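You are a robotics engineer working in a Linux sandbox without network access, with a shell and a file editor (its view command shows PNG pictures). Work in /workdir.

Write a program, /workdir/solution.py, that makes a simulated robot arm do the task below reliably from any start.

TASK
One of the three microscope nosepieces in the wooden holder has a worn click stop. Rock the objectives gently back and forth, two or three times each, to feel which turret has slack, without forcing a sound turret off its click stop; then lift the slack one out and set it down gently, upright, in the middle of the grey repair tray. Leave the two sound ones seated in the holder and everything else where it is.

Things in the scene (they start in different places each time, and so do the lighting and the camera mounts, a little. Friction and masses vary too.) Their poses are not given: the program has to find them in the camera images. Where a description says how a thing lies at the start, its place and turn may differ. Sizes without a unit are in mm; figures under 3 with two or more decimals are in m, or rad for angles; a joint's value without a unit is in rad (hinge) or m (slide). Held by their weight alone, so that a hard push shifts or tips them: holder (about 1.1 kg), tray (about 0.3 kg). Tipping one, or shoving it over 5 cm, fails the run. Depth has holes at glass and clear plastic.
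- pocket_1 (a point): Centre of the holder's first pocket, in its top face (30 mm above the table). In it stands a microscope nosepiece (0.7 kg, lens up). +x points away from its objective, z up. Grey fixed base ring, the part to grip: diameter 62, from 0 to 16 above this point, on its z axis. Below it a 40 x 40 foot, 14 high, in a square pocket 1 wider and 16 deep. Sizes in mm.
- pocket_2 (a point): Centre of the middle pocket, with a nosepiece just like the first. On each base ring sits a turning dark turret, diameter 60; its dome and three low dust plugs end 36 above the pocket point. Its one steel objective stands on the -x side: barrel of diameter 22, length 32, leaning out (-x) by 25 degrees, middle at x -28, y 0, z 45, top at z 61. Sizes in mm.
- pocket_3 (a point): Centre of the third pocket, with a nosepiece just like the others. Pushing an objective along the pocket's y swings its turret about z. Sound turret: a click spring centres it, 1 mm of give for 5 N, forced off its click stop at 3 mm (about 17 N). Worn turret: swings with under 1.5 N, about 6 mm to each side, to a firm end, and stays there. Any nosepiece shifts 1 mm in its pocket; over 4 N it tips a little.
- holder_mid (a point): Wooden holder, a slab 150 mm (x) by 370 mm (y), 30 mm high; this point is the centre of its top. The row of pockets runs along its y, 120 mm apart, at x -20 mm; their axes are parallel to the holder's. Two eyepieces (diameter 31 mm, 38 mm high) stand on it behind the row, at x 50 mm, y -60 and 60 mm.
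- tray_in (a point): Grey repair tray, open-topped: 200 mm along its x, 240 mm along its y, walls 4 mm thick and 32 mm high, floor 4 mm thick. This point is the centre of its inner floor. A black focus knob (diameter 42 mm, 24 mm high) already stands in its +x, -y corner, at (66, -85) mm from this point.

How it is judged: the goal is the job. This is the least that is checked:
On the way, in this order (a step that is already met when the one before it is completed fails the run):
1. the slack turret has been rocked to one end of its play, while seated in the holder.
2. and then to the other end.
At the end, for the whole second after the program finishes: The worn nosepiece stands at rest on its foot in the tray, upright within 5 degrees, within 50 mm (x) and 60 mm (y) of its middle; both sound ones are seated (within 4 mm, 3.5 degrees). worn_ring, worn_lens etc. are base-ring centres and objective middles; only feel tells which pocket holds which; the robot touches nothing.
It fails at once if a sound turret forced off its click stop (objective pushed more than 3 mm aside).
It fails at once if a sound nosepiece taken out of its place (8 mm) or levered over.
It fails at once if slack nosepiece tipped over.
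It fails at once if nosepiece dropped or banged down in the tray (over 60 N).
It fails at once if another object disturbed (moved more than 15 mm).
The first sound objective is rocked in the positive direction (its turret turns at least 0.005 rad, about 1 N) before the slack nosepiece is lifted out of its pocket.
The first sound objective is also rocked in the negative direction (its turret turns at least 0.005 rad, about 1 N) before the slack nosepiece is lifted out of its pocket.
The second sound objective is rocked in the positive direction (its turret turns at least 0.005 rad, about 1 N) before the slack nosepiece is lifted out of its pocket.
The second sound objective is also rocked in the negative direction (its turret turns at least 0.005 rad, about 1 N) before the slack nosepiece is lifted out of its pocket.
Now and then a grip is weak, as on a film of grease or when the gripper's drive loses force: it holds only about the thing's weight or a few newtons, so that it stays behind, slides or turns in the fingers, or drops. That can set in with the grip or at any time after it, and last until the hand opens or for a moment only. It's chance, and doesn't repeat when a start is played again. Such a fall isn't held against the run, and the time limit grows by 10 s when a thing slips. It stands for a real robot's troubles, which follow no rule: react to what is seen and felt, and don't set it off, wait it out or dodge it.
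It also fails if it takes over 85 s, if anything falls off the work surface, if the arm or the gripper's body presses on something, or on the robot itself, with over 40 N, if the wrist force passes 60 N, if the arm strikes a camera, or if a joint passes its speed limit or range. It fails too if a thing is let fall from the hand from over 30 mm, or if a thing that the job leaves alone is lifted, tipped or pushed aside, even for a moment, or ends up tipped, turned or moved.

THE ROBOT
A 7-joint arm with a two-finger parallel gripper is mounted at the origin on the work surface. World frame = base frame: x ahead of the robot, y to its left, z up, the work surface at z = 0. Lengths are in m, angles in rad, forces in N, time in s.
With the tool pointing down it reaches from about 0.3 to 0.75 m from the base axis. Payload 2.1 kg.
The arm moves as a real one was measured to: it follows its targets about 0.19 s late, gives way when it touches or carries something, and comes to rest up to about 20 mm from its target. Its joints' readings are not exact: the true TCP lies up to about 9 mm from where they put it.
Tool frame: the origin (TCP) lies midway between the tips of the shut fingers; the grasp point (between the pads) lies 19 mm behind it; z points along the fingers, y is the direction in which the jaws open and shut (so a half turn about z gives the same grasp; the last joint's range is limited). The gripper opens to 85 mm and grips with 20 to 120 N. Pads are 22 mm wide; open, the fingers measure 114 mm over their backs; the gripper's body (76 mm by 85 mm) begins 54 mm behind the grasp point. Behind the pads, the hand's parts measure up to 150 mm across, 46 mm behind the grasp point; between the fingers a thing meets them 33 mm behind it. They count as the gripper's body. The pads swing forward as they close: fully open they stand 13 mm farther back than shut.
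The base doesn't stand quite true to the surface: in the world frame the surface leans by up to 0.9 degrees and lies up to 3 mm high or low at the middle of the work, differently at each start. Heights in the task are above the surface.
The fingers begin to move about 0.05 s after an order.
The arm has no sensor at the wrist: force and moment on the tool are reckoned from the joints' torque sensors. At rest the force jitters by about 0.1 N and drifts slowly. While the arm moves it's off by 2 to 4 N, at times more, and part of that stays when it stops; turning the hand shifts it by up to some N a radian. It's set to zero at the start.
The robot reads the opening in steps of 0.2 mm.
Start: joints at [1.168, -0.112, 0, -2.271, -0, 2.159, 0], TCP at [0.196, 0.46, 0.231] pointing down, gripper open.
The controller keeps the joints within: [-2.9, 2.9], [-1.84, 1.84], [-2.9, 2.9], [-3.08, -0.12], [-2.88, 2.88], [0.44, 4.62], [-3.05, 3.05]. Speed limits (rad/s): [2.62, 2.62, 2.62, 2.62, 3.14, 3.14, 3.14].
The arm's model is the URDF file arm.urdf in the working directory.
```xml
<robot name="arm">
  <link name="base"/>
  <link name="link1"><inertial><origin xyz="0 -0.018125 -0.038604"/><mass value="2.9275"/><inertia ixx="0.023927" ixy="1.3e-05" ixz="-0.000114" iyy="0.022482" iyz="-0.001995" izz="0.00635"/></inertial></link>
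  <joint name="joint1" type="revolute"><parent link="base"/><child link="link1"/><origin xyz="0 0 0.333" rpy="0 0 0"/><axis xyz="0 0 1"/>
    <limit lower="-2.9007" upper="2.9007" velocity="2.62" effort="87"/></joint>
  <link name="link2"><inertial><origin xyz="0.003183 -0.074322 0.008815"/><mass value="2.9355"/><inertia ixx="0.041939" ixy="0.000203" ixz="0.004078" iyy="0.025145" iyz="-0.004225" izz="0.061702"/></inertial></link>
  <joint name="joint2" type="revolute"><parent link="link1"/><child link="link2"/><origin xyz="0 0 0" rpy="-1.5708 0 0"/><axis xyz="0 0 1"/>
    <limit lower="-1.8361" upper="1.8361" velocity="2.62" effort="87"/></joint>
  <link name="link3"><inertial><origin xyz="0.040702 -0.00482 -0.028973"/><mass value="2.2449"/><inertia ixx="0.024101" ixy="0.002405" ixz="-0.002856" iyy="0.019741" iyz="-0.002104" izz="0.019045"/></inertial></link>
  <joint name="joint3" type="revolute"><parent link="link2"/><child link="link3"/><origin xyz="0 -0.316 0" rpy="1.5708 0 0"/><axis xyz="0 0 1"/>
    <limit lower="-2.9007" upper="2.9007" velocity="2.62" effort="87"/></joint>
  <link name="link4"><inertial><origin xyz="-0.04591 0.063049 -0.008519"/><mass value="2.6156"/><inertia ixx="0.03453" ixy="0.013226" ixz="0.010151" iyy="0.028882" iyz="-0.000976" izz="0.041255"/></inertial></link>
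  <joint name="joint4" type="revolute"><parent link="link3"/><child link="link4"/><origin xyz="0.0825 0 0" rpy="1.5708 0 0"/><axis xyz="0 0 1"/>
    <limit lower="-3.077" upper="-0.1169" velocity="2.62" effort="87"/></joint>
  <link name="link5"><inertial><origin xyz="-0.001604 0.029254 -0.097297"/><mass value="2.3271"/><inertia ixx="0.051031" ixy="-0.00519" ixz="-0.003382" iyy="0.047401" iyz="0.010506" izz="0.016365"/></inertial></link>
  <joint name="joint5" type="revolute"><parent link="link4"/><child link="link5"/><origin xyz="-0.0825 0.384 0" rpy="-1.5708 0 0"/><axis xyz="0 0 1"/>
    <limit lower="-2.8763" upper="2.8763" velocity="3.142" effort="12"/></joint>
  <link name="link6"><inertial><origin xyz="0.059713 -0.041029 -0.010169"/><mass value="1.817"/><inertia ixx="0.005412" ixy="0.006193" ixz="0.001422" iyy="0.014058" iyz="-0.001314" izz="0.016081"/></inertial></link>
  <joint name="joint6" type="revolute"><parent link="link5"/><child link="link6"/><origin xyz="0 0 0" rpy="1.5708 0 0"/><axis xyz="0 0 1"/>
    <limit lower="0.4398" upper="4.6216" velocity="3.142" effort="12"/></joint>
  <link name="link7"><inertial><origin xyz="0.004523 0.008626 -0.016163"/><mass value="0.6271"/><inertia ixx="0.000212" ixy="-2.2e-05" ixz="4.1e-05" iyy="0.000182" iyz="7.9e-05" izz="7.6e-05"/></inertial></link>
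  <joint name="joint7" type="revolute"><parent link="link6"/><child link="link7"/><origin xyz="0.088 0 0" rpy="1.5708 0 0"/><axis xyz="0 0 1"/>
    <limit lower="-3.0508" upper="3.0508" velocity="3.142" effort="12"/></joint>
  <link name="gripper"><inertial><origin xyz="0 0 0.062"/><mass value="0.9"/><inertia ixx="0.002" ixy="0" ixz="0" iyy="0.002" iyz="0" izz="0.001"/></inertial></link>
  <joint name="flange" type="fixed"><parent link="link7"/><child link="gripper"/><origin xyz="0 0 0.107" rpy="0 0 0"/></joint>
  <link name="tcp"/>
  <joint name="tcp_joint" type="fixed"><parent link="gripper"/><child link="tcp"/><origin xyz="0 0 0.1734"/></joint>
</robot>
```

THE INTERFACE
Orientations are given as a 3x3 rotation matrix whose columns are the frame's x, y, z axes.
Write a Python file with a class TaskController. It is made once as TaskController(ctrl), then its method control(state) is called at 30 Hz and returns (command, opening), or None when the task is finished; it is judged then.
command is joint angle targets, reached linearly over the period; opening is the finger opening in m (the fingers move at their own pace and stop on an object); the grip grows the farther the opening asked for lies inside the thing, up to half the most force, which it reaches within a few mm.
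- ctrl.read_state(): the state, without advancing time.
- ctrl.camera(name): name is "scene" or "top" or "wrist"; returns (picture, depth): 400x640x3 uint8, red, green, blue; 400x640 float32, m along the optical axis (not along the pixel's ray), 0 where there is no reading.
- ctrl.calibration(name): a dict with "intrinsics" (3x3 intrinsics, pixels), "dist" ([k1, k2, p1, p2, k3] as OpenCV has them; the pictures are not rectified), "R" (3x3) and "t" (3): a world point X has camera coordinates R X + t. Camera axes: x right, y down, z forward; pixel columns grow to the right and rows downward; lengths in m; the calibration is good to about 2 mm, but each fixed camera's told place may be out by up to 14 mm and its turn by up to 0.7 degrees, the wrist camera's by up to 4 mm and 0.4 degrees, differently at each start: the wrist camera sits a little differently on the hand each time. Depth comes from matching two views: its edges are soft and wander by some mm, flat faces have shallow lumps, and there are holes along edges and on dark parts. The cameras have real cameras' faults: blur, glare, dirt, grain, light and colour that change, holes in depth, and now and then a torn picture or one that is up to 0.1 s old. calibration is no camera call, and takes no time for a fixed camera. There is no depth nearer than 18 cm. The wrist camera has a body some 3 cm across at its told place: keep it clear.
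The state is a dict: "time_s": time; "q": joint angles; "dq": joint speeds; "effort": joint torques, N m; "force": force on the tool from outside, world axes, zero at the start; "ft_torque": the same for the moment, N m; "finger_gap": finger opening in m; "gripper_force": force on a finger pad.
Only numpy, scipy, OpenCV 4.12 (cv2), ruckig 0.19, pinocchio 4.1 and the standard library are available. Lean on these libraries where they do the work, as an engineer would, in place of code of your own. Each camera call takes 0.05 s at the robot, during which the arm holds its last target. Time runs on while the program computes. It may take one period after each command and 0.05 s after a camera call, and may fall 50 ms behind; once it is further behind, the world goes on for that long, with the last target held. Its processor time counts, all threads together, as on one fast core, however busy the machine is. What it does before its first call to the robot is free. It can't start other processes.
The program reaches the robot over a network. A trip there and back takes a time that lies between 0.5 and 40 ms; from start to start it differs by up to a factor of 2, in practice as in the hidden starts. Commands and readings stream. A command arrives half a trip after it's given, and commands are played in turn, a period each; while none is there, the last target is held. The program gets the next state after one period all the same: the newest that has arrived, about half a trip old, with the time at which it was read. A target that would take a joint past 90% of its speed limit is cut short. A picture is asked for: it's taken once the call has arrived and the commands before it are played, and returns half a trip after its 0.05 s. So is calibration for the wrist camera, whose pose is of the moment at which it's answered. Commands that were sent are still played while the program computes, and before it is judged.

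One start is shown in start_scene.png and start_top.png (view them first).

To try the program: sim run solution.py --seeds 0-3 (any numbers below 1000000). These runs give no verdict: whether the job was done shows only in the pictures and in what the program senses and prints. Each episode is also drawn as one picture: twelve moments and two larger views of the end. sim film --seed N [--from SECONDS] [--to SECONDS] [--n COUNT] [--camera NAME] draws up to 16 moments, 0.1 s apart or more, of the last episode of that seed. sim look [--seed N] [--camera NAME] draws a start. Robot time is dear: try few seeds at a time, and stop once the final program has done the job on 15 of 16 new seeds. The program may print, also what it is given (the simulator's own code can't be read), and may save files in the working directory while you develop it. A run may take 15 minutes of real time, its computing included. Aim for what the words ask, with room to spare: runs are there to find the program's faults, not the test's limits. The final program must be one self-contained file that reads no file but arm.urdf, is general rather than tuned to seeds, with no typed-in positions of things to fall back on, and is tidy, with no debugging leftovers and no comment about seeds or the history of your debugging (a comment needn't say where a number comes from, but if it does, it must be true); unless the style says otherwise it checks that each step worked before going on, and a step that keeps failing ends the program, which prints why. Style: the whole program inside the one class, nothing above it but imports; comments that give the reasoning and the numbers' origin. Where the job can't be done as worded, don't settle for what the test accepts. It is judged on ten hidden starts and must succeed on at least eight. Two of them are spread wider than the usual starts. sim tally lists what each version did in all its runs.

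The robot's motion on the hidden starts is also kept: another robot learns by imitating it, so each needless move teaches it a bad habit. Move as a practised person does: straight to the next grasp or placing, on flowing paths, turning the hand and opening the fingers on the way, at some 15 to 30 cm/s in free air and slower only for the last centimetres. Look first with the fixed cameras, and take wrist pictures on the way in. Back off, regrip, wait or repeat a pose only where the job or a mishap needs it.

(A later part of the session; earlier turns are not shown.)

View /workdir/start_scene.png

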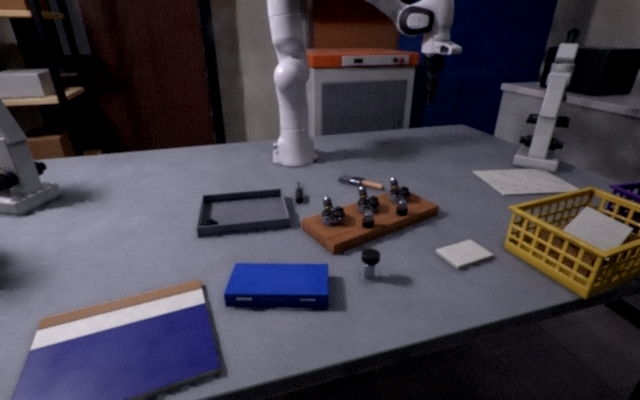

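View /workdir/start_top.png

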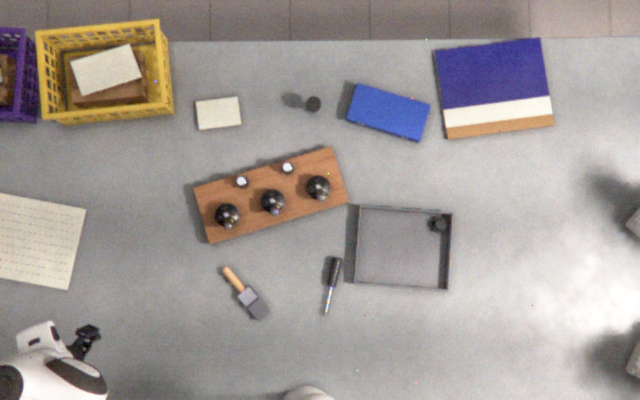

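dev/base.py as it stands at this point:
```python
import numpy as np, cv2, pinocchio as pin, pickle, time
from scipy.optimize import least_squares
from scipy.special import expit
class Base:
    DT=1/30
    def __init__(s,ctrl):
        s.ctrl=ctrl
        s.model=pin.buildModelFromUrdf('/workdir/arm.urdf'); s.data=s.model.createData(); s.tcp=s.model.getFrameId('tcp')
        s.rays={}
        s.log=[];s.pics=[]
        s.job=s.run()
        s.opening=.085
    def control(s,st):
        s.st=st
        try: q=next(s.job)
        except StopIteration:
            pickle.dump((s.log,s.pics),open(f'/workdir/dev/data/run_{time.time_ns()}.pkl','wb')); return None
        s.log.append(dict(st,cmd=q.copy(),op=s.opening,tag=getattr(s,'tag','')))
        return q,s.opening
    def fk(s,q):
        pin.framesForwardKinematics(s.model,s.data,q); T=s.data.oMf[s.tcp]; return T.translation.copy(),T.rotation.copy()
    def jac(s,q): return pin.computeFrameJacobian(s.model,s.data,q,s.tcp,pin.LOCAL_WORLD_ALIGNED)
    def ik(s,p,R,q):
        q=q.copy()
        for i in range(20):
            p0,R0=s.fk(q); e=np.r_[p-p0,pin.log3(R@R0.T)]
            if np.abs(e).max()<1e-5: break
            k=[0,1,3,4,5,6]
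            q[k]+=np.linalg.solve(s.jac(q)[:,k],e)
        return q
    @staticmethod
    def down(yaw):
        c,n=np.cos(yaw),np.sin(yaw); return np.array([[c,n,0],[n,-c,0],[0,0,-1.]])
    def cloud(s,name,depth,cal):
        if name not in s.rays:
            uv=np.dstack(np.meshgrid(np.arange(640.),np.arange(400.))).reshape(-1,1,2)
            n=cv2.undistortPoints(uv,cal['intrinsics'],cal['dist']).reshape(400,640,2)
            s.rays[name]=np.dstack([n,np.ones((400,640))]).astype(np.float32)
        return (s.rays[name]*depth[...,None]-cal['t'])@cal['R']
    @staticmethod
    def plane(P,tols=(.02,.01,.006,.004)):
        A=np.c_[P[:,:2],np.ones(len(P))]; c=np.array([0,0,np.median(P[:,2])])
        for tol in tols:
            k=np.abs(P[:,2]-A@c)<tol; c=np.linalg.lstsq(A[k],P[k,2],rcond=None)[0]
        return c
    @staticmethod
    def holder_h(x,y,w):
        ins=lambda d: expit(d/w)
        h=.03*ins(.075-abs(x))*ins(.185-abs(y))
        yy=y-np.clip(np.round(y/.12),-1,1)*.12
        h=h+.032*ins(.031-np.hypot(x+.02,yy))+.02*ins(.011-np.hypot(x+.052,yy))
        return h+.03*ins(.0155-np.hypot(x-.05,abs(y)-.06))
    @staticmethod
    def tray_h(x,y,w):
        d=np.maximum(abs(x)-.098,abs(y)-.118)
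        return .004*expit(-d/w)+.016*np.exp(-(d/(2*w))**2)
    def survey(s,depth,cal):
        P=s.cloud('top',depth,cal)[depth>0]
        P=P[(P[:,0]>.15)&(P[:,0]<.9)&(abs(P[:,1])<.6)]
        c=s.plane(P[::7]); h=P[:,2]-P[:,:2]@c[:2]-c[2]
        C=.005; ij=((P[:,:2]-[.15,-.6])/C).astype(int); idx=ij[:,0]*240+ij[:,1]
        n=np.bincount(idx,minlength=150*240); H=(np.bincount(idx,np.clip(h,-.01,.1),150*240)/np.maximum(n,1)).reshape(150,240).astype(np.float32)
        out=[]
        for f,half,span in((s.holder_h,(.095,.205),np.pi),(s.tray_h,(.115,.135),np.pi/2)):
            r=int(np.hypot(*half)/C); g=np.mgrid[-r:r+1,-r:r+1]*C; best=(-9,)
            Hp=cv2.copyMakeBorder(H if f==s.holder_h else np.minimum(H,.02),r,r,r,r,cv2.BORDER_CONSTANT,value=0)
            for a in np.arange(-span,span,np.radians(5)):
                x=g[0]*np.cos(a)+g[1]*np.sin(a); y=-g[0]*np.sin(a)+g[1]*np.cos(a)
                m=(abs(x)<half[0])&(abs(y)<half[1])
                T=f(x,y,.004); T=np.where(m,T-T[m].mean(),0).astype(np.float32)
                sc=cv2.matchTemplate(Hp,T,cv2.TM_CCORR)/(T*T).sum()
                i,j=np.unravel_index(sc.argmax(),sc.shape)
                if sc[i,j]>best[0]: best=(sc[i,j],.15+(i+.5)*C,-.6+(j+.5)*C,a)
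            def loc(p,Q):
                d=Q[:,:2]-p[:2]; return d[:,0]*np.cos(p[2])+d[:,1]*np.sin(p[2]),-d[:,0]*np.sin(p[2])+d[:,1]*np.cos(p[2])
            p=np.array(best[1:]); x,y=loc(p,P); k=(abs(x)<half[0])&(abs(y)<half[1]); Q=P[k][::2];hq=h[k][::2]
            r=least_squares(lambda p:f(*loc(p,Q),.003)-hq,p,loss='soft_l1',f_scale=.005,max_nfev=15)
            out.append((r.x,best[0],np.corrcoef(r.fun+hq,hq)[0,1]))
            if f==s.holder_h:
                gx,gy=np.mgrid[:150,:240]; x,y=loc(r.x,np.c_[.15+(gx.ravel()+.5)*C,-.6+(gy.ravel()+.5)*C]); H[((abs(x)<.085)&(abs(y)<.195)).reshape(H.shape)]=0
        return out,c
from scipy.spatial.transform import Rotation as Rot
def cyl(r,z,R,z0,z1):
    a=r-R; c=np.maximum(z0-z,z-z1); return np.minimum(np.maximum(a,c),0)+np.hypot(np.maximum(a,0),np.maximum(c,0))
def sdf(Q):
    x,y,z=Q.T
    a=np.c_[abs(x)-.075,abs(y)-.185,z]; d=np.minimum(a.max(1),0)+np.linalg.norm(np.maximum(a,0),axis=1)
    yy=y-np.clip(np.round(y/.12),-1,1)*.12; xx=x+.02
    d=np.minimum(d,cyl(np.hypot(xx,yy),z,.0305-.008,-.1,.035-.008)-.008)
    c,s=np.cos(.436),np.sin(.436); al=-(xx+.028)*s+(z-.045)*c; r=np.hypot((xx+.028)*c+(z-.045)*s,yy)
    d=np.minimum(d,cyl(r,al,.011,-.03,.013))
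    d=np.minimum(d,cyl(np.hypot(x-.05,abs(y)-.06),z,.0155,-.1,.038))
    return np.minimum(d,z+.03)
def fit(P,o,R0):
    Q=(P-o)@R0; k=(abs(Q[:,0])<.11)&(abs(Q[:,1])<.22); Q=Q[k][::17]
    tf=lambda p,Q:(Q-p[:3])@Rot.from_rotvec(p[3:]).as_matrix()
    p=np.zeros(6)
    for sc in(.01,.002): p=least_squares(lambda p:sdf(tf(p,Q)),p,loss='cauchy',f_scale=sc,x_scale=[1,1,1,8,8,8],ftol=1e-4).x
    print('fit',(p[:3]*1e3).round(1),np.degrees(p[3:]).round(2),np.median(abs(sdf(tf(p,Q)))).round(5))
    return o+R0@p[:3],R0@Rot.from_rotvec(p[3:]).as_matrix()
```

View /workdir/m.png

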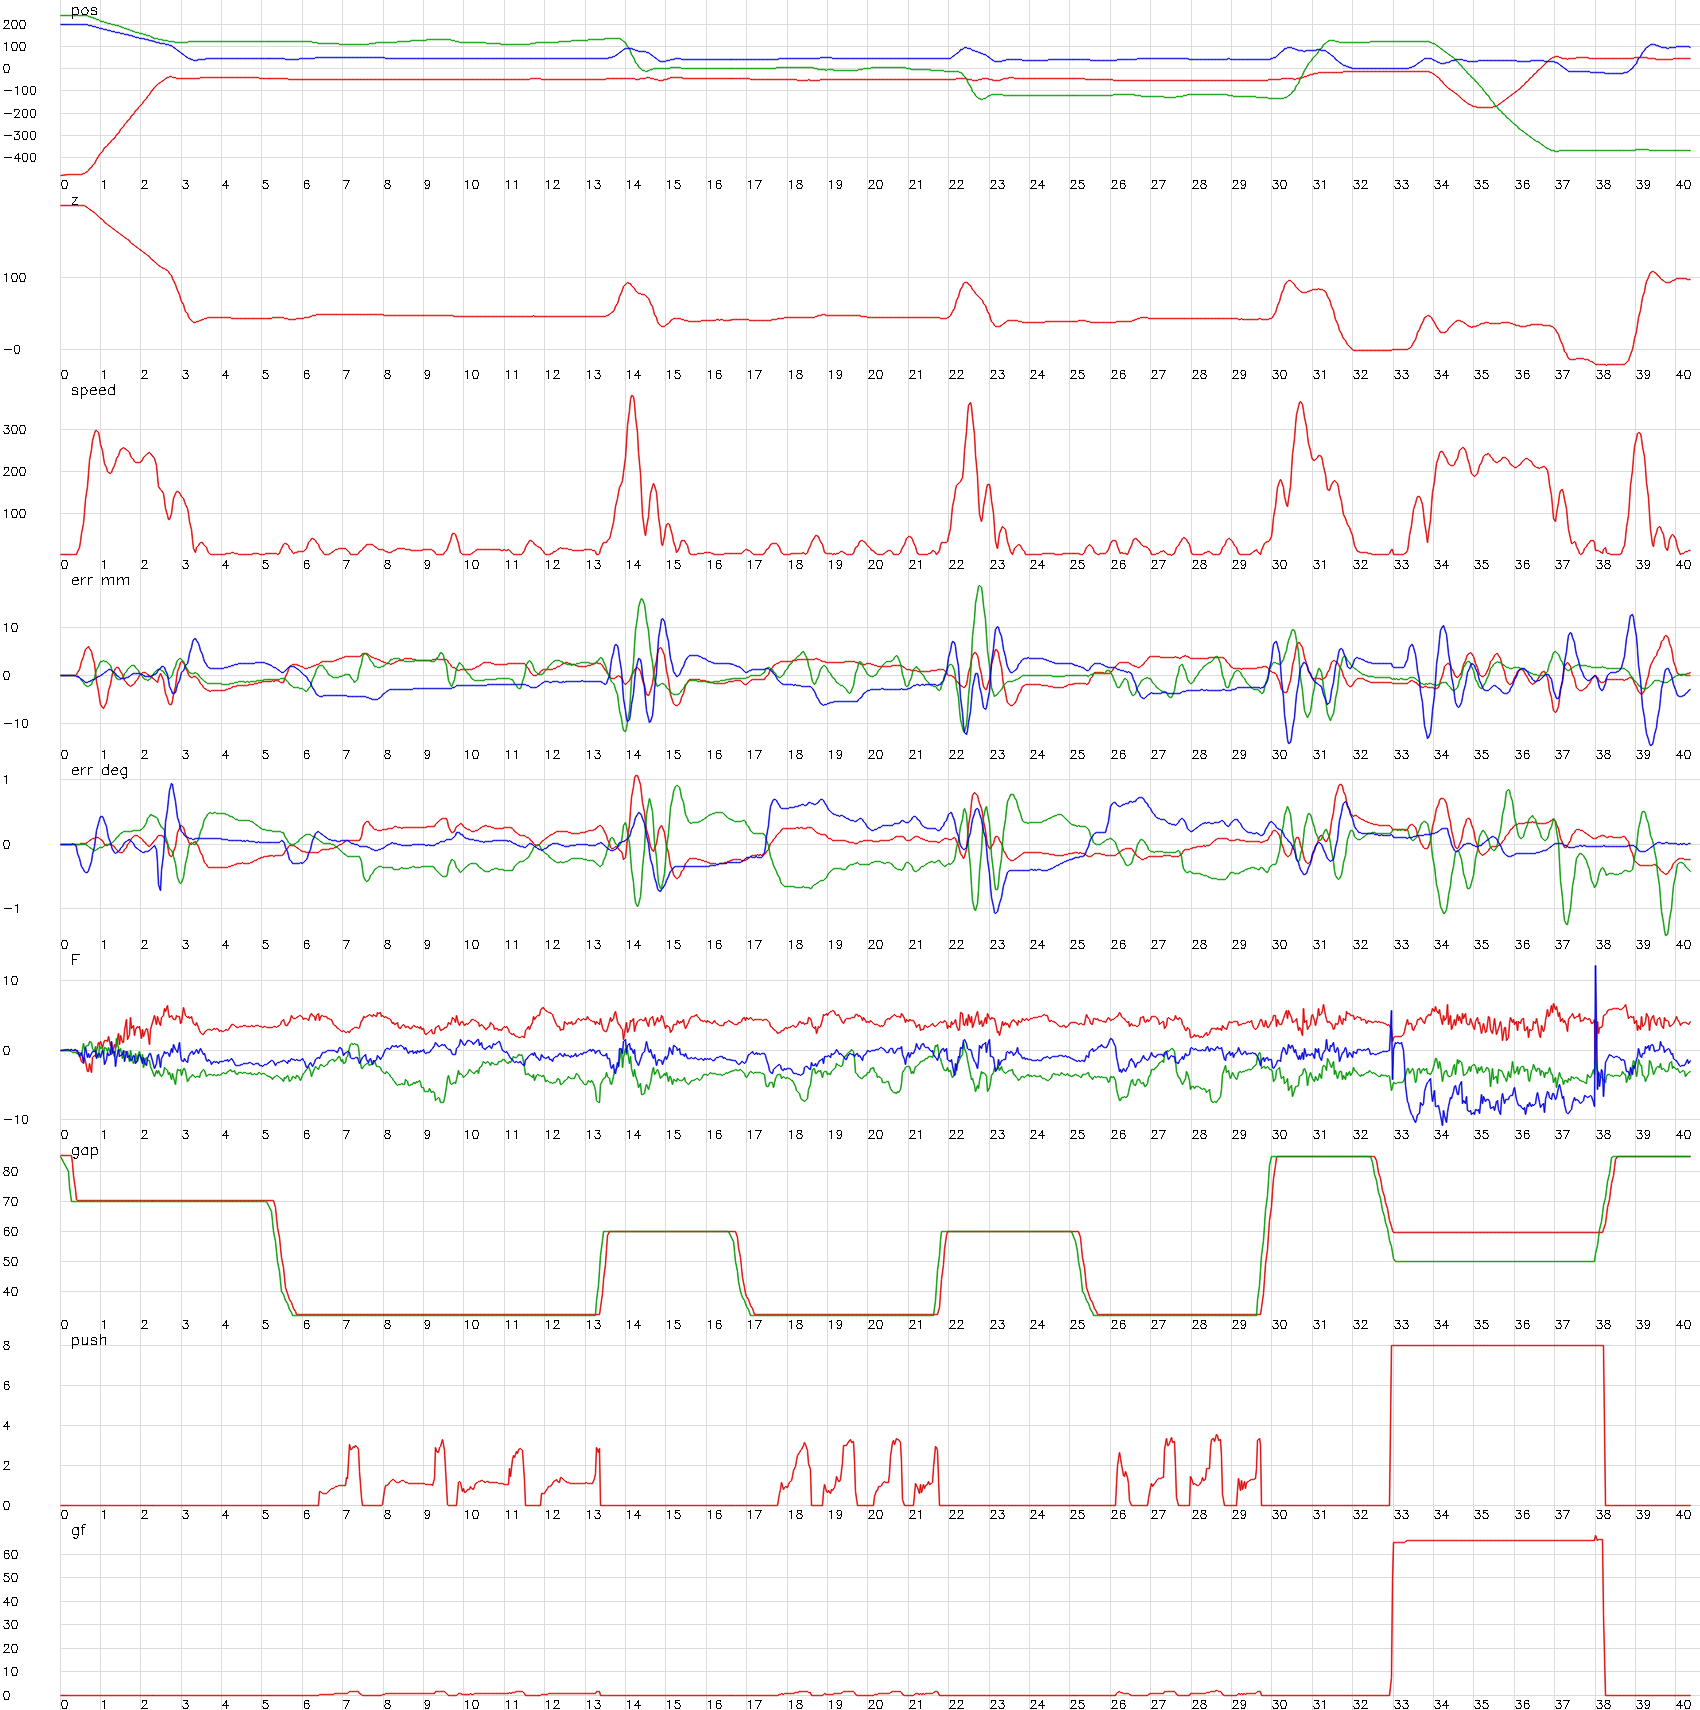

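```bash
cd /workdir; cat > dev/armsim.py <<'E'
import numpy as np,pinocchio as pin
m=pin.buildModelFromUrdf('/workdir/arm.urdf');d=m.createData();FL=m.getFrameId('gripper');TC=m.getFrameId('tcp')
Kq=np.array([40.,30,50,25,35,25,10]);Dq=np.array([4.,6,5,5,3,2,1]);Kx=np.repeat([400.,15],3);Dx=np.repeat([37.,2],3)
FR=np.array([.8,1.15,1.05,.7,.7,.7,.32])
def fk(q): pin.framesForwardKinematics(m,d,q); return d.oMf[TC].translation.copy()
class Arm:
    def __init__(s,q,delay=.11,arm=.1,fr=FR,w=2.5,bias=np.zeros(7)):
        s.q=q.copy();s.v=np.zeros(7);s.t=0;s.T=[-1];s.C=[q.copy()];s.delay=delay;s.arm=arm;s.fr=fr;s.w=w;s.f=np.zeros(7);s.bias=bias
    def cmd(s,t,c):
        if t>s.T[-1]+.04: s.T.append(t-1/30);s.C.append(s.C[-1])
        s.T.append(t);s.C.append(c.copy()); s.T=s.T[-20:];s.C=s.C[-20:]
    def run(s,t):
        C=np.array(s.C); n=max(int(round((t-s.t)/.0085)),1); h=(t-s.t)/n
        for _ in range(n):
            s.t+=h; c=np.array([np.interp(s.t-s.delay,s.T,x) for x in C.T])
            J=pin.computeFrameJacobian(m,d,s.q,FL,pin.LOCAL_WORLD_ALIGNED); M=pin.crba(m,d,s.q); M=np.triu(M)+np.triu(M,1).T+s.arm*np.eye(7)
            K=np.diag(Kq)+J.T@(Kx[:,None]*J);D=np.diag(Dq)+J.T@(Dx[:,None]*J)
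            A=np.linalg.inv(M+h*D)*h; v=s.v+A@(K@(c-s.q)-D@s.v-J[2]*s.w+s.bias+s.f)
            for it in range(6):
                for j in range(7):
                    nf=min(max(s.f[j]-v[j]/A[j,j],-s.fr[j]),s.fr[j]); v+=A[:,j]*(nf-s.f[j]); s.f[j]=nf
            s.v=v; s.q=s.q+h*v
if __name__=='__main__':
    import pickle,glob
    from scipy.optimize import least_squares
    L=pickle.load(open(sorted(glob.glob('/workdir/dev/data/full*'))[0],'rb'))['log']
    i=[k for k,l in enumerate(L) if 32.7<l['time_s']<33.1]; print([(round(L[k]['op']*1e3,1),round(L[k]['finger_gap']*1e3,1),round(L[k]['gripper_force'],1)) for k in i])
    def res(p):
        r=[]
        for a,b in((0,5),(13.6,16.5),(22,25),(30,32.4)):
            S=[l for l in L if a-.4<=l['time_s']<b]; A=None
            for l in S:
                if A is None: A=Arm(l['q'],p[0],p[1],FR*p[2],p[3]);A.T=[l['time_s']-1]
                if l['time_s']<a+.01: A.q=l['q'].copy();A.v=l['dq'].copy();A.t=l['time_s']
                else: A.run(l['time_s']); r.append(fk(A.q)-l['p'])
                A.cmd(l['time_s'],l['cmd'])
        return np.ravel(r)*1e3
    p=[.125,.1,1,2.5];print(res(p).std()); r=least_squares(res,p,diff_step=.03,max_nfev=6);print(r.x,r.fun.std(),abs(r.fun).max())
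E
OMP_NUM_THREADS=1 python3 dev/armsim.py
```

```text
[(69.0, 75.4, 0.0), (67.0, 73.5, 0.0), (65.0, 71.5, 0.0), (63.0, 69.5, 0.0), (61.0, 67.5, 0.0), (59.0, 65.5, 0.0), (57.0, 63.6, 0.0), (55.0, 61.6, 7.6), (53.0, 60.2, 48.4), (51.0, 59.6, 65.1), (50.0, 59.6, 65.3), (50.0, 59.6, 65.3)]
1.598900261187558
[0.13429979 0.08436887 1.07064192 2.48122318] 1.2658119001054198 4.835379484501565
```

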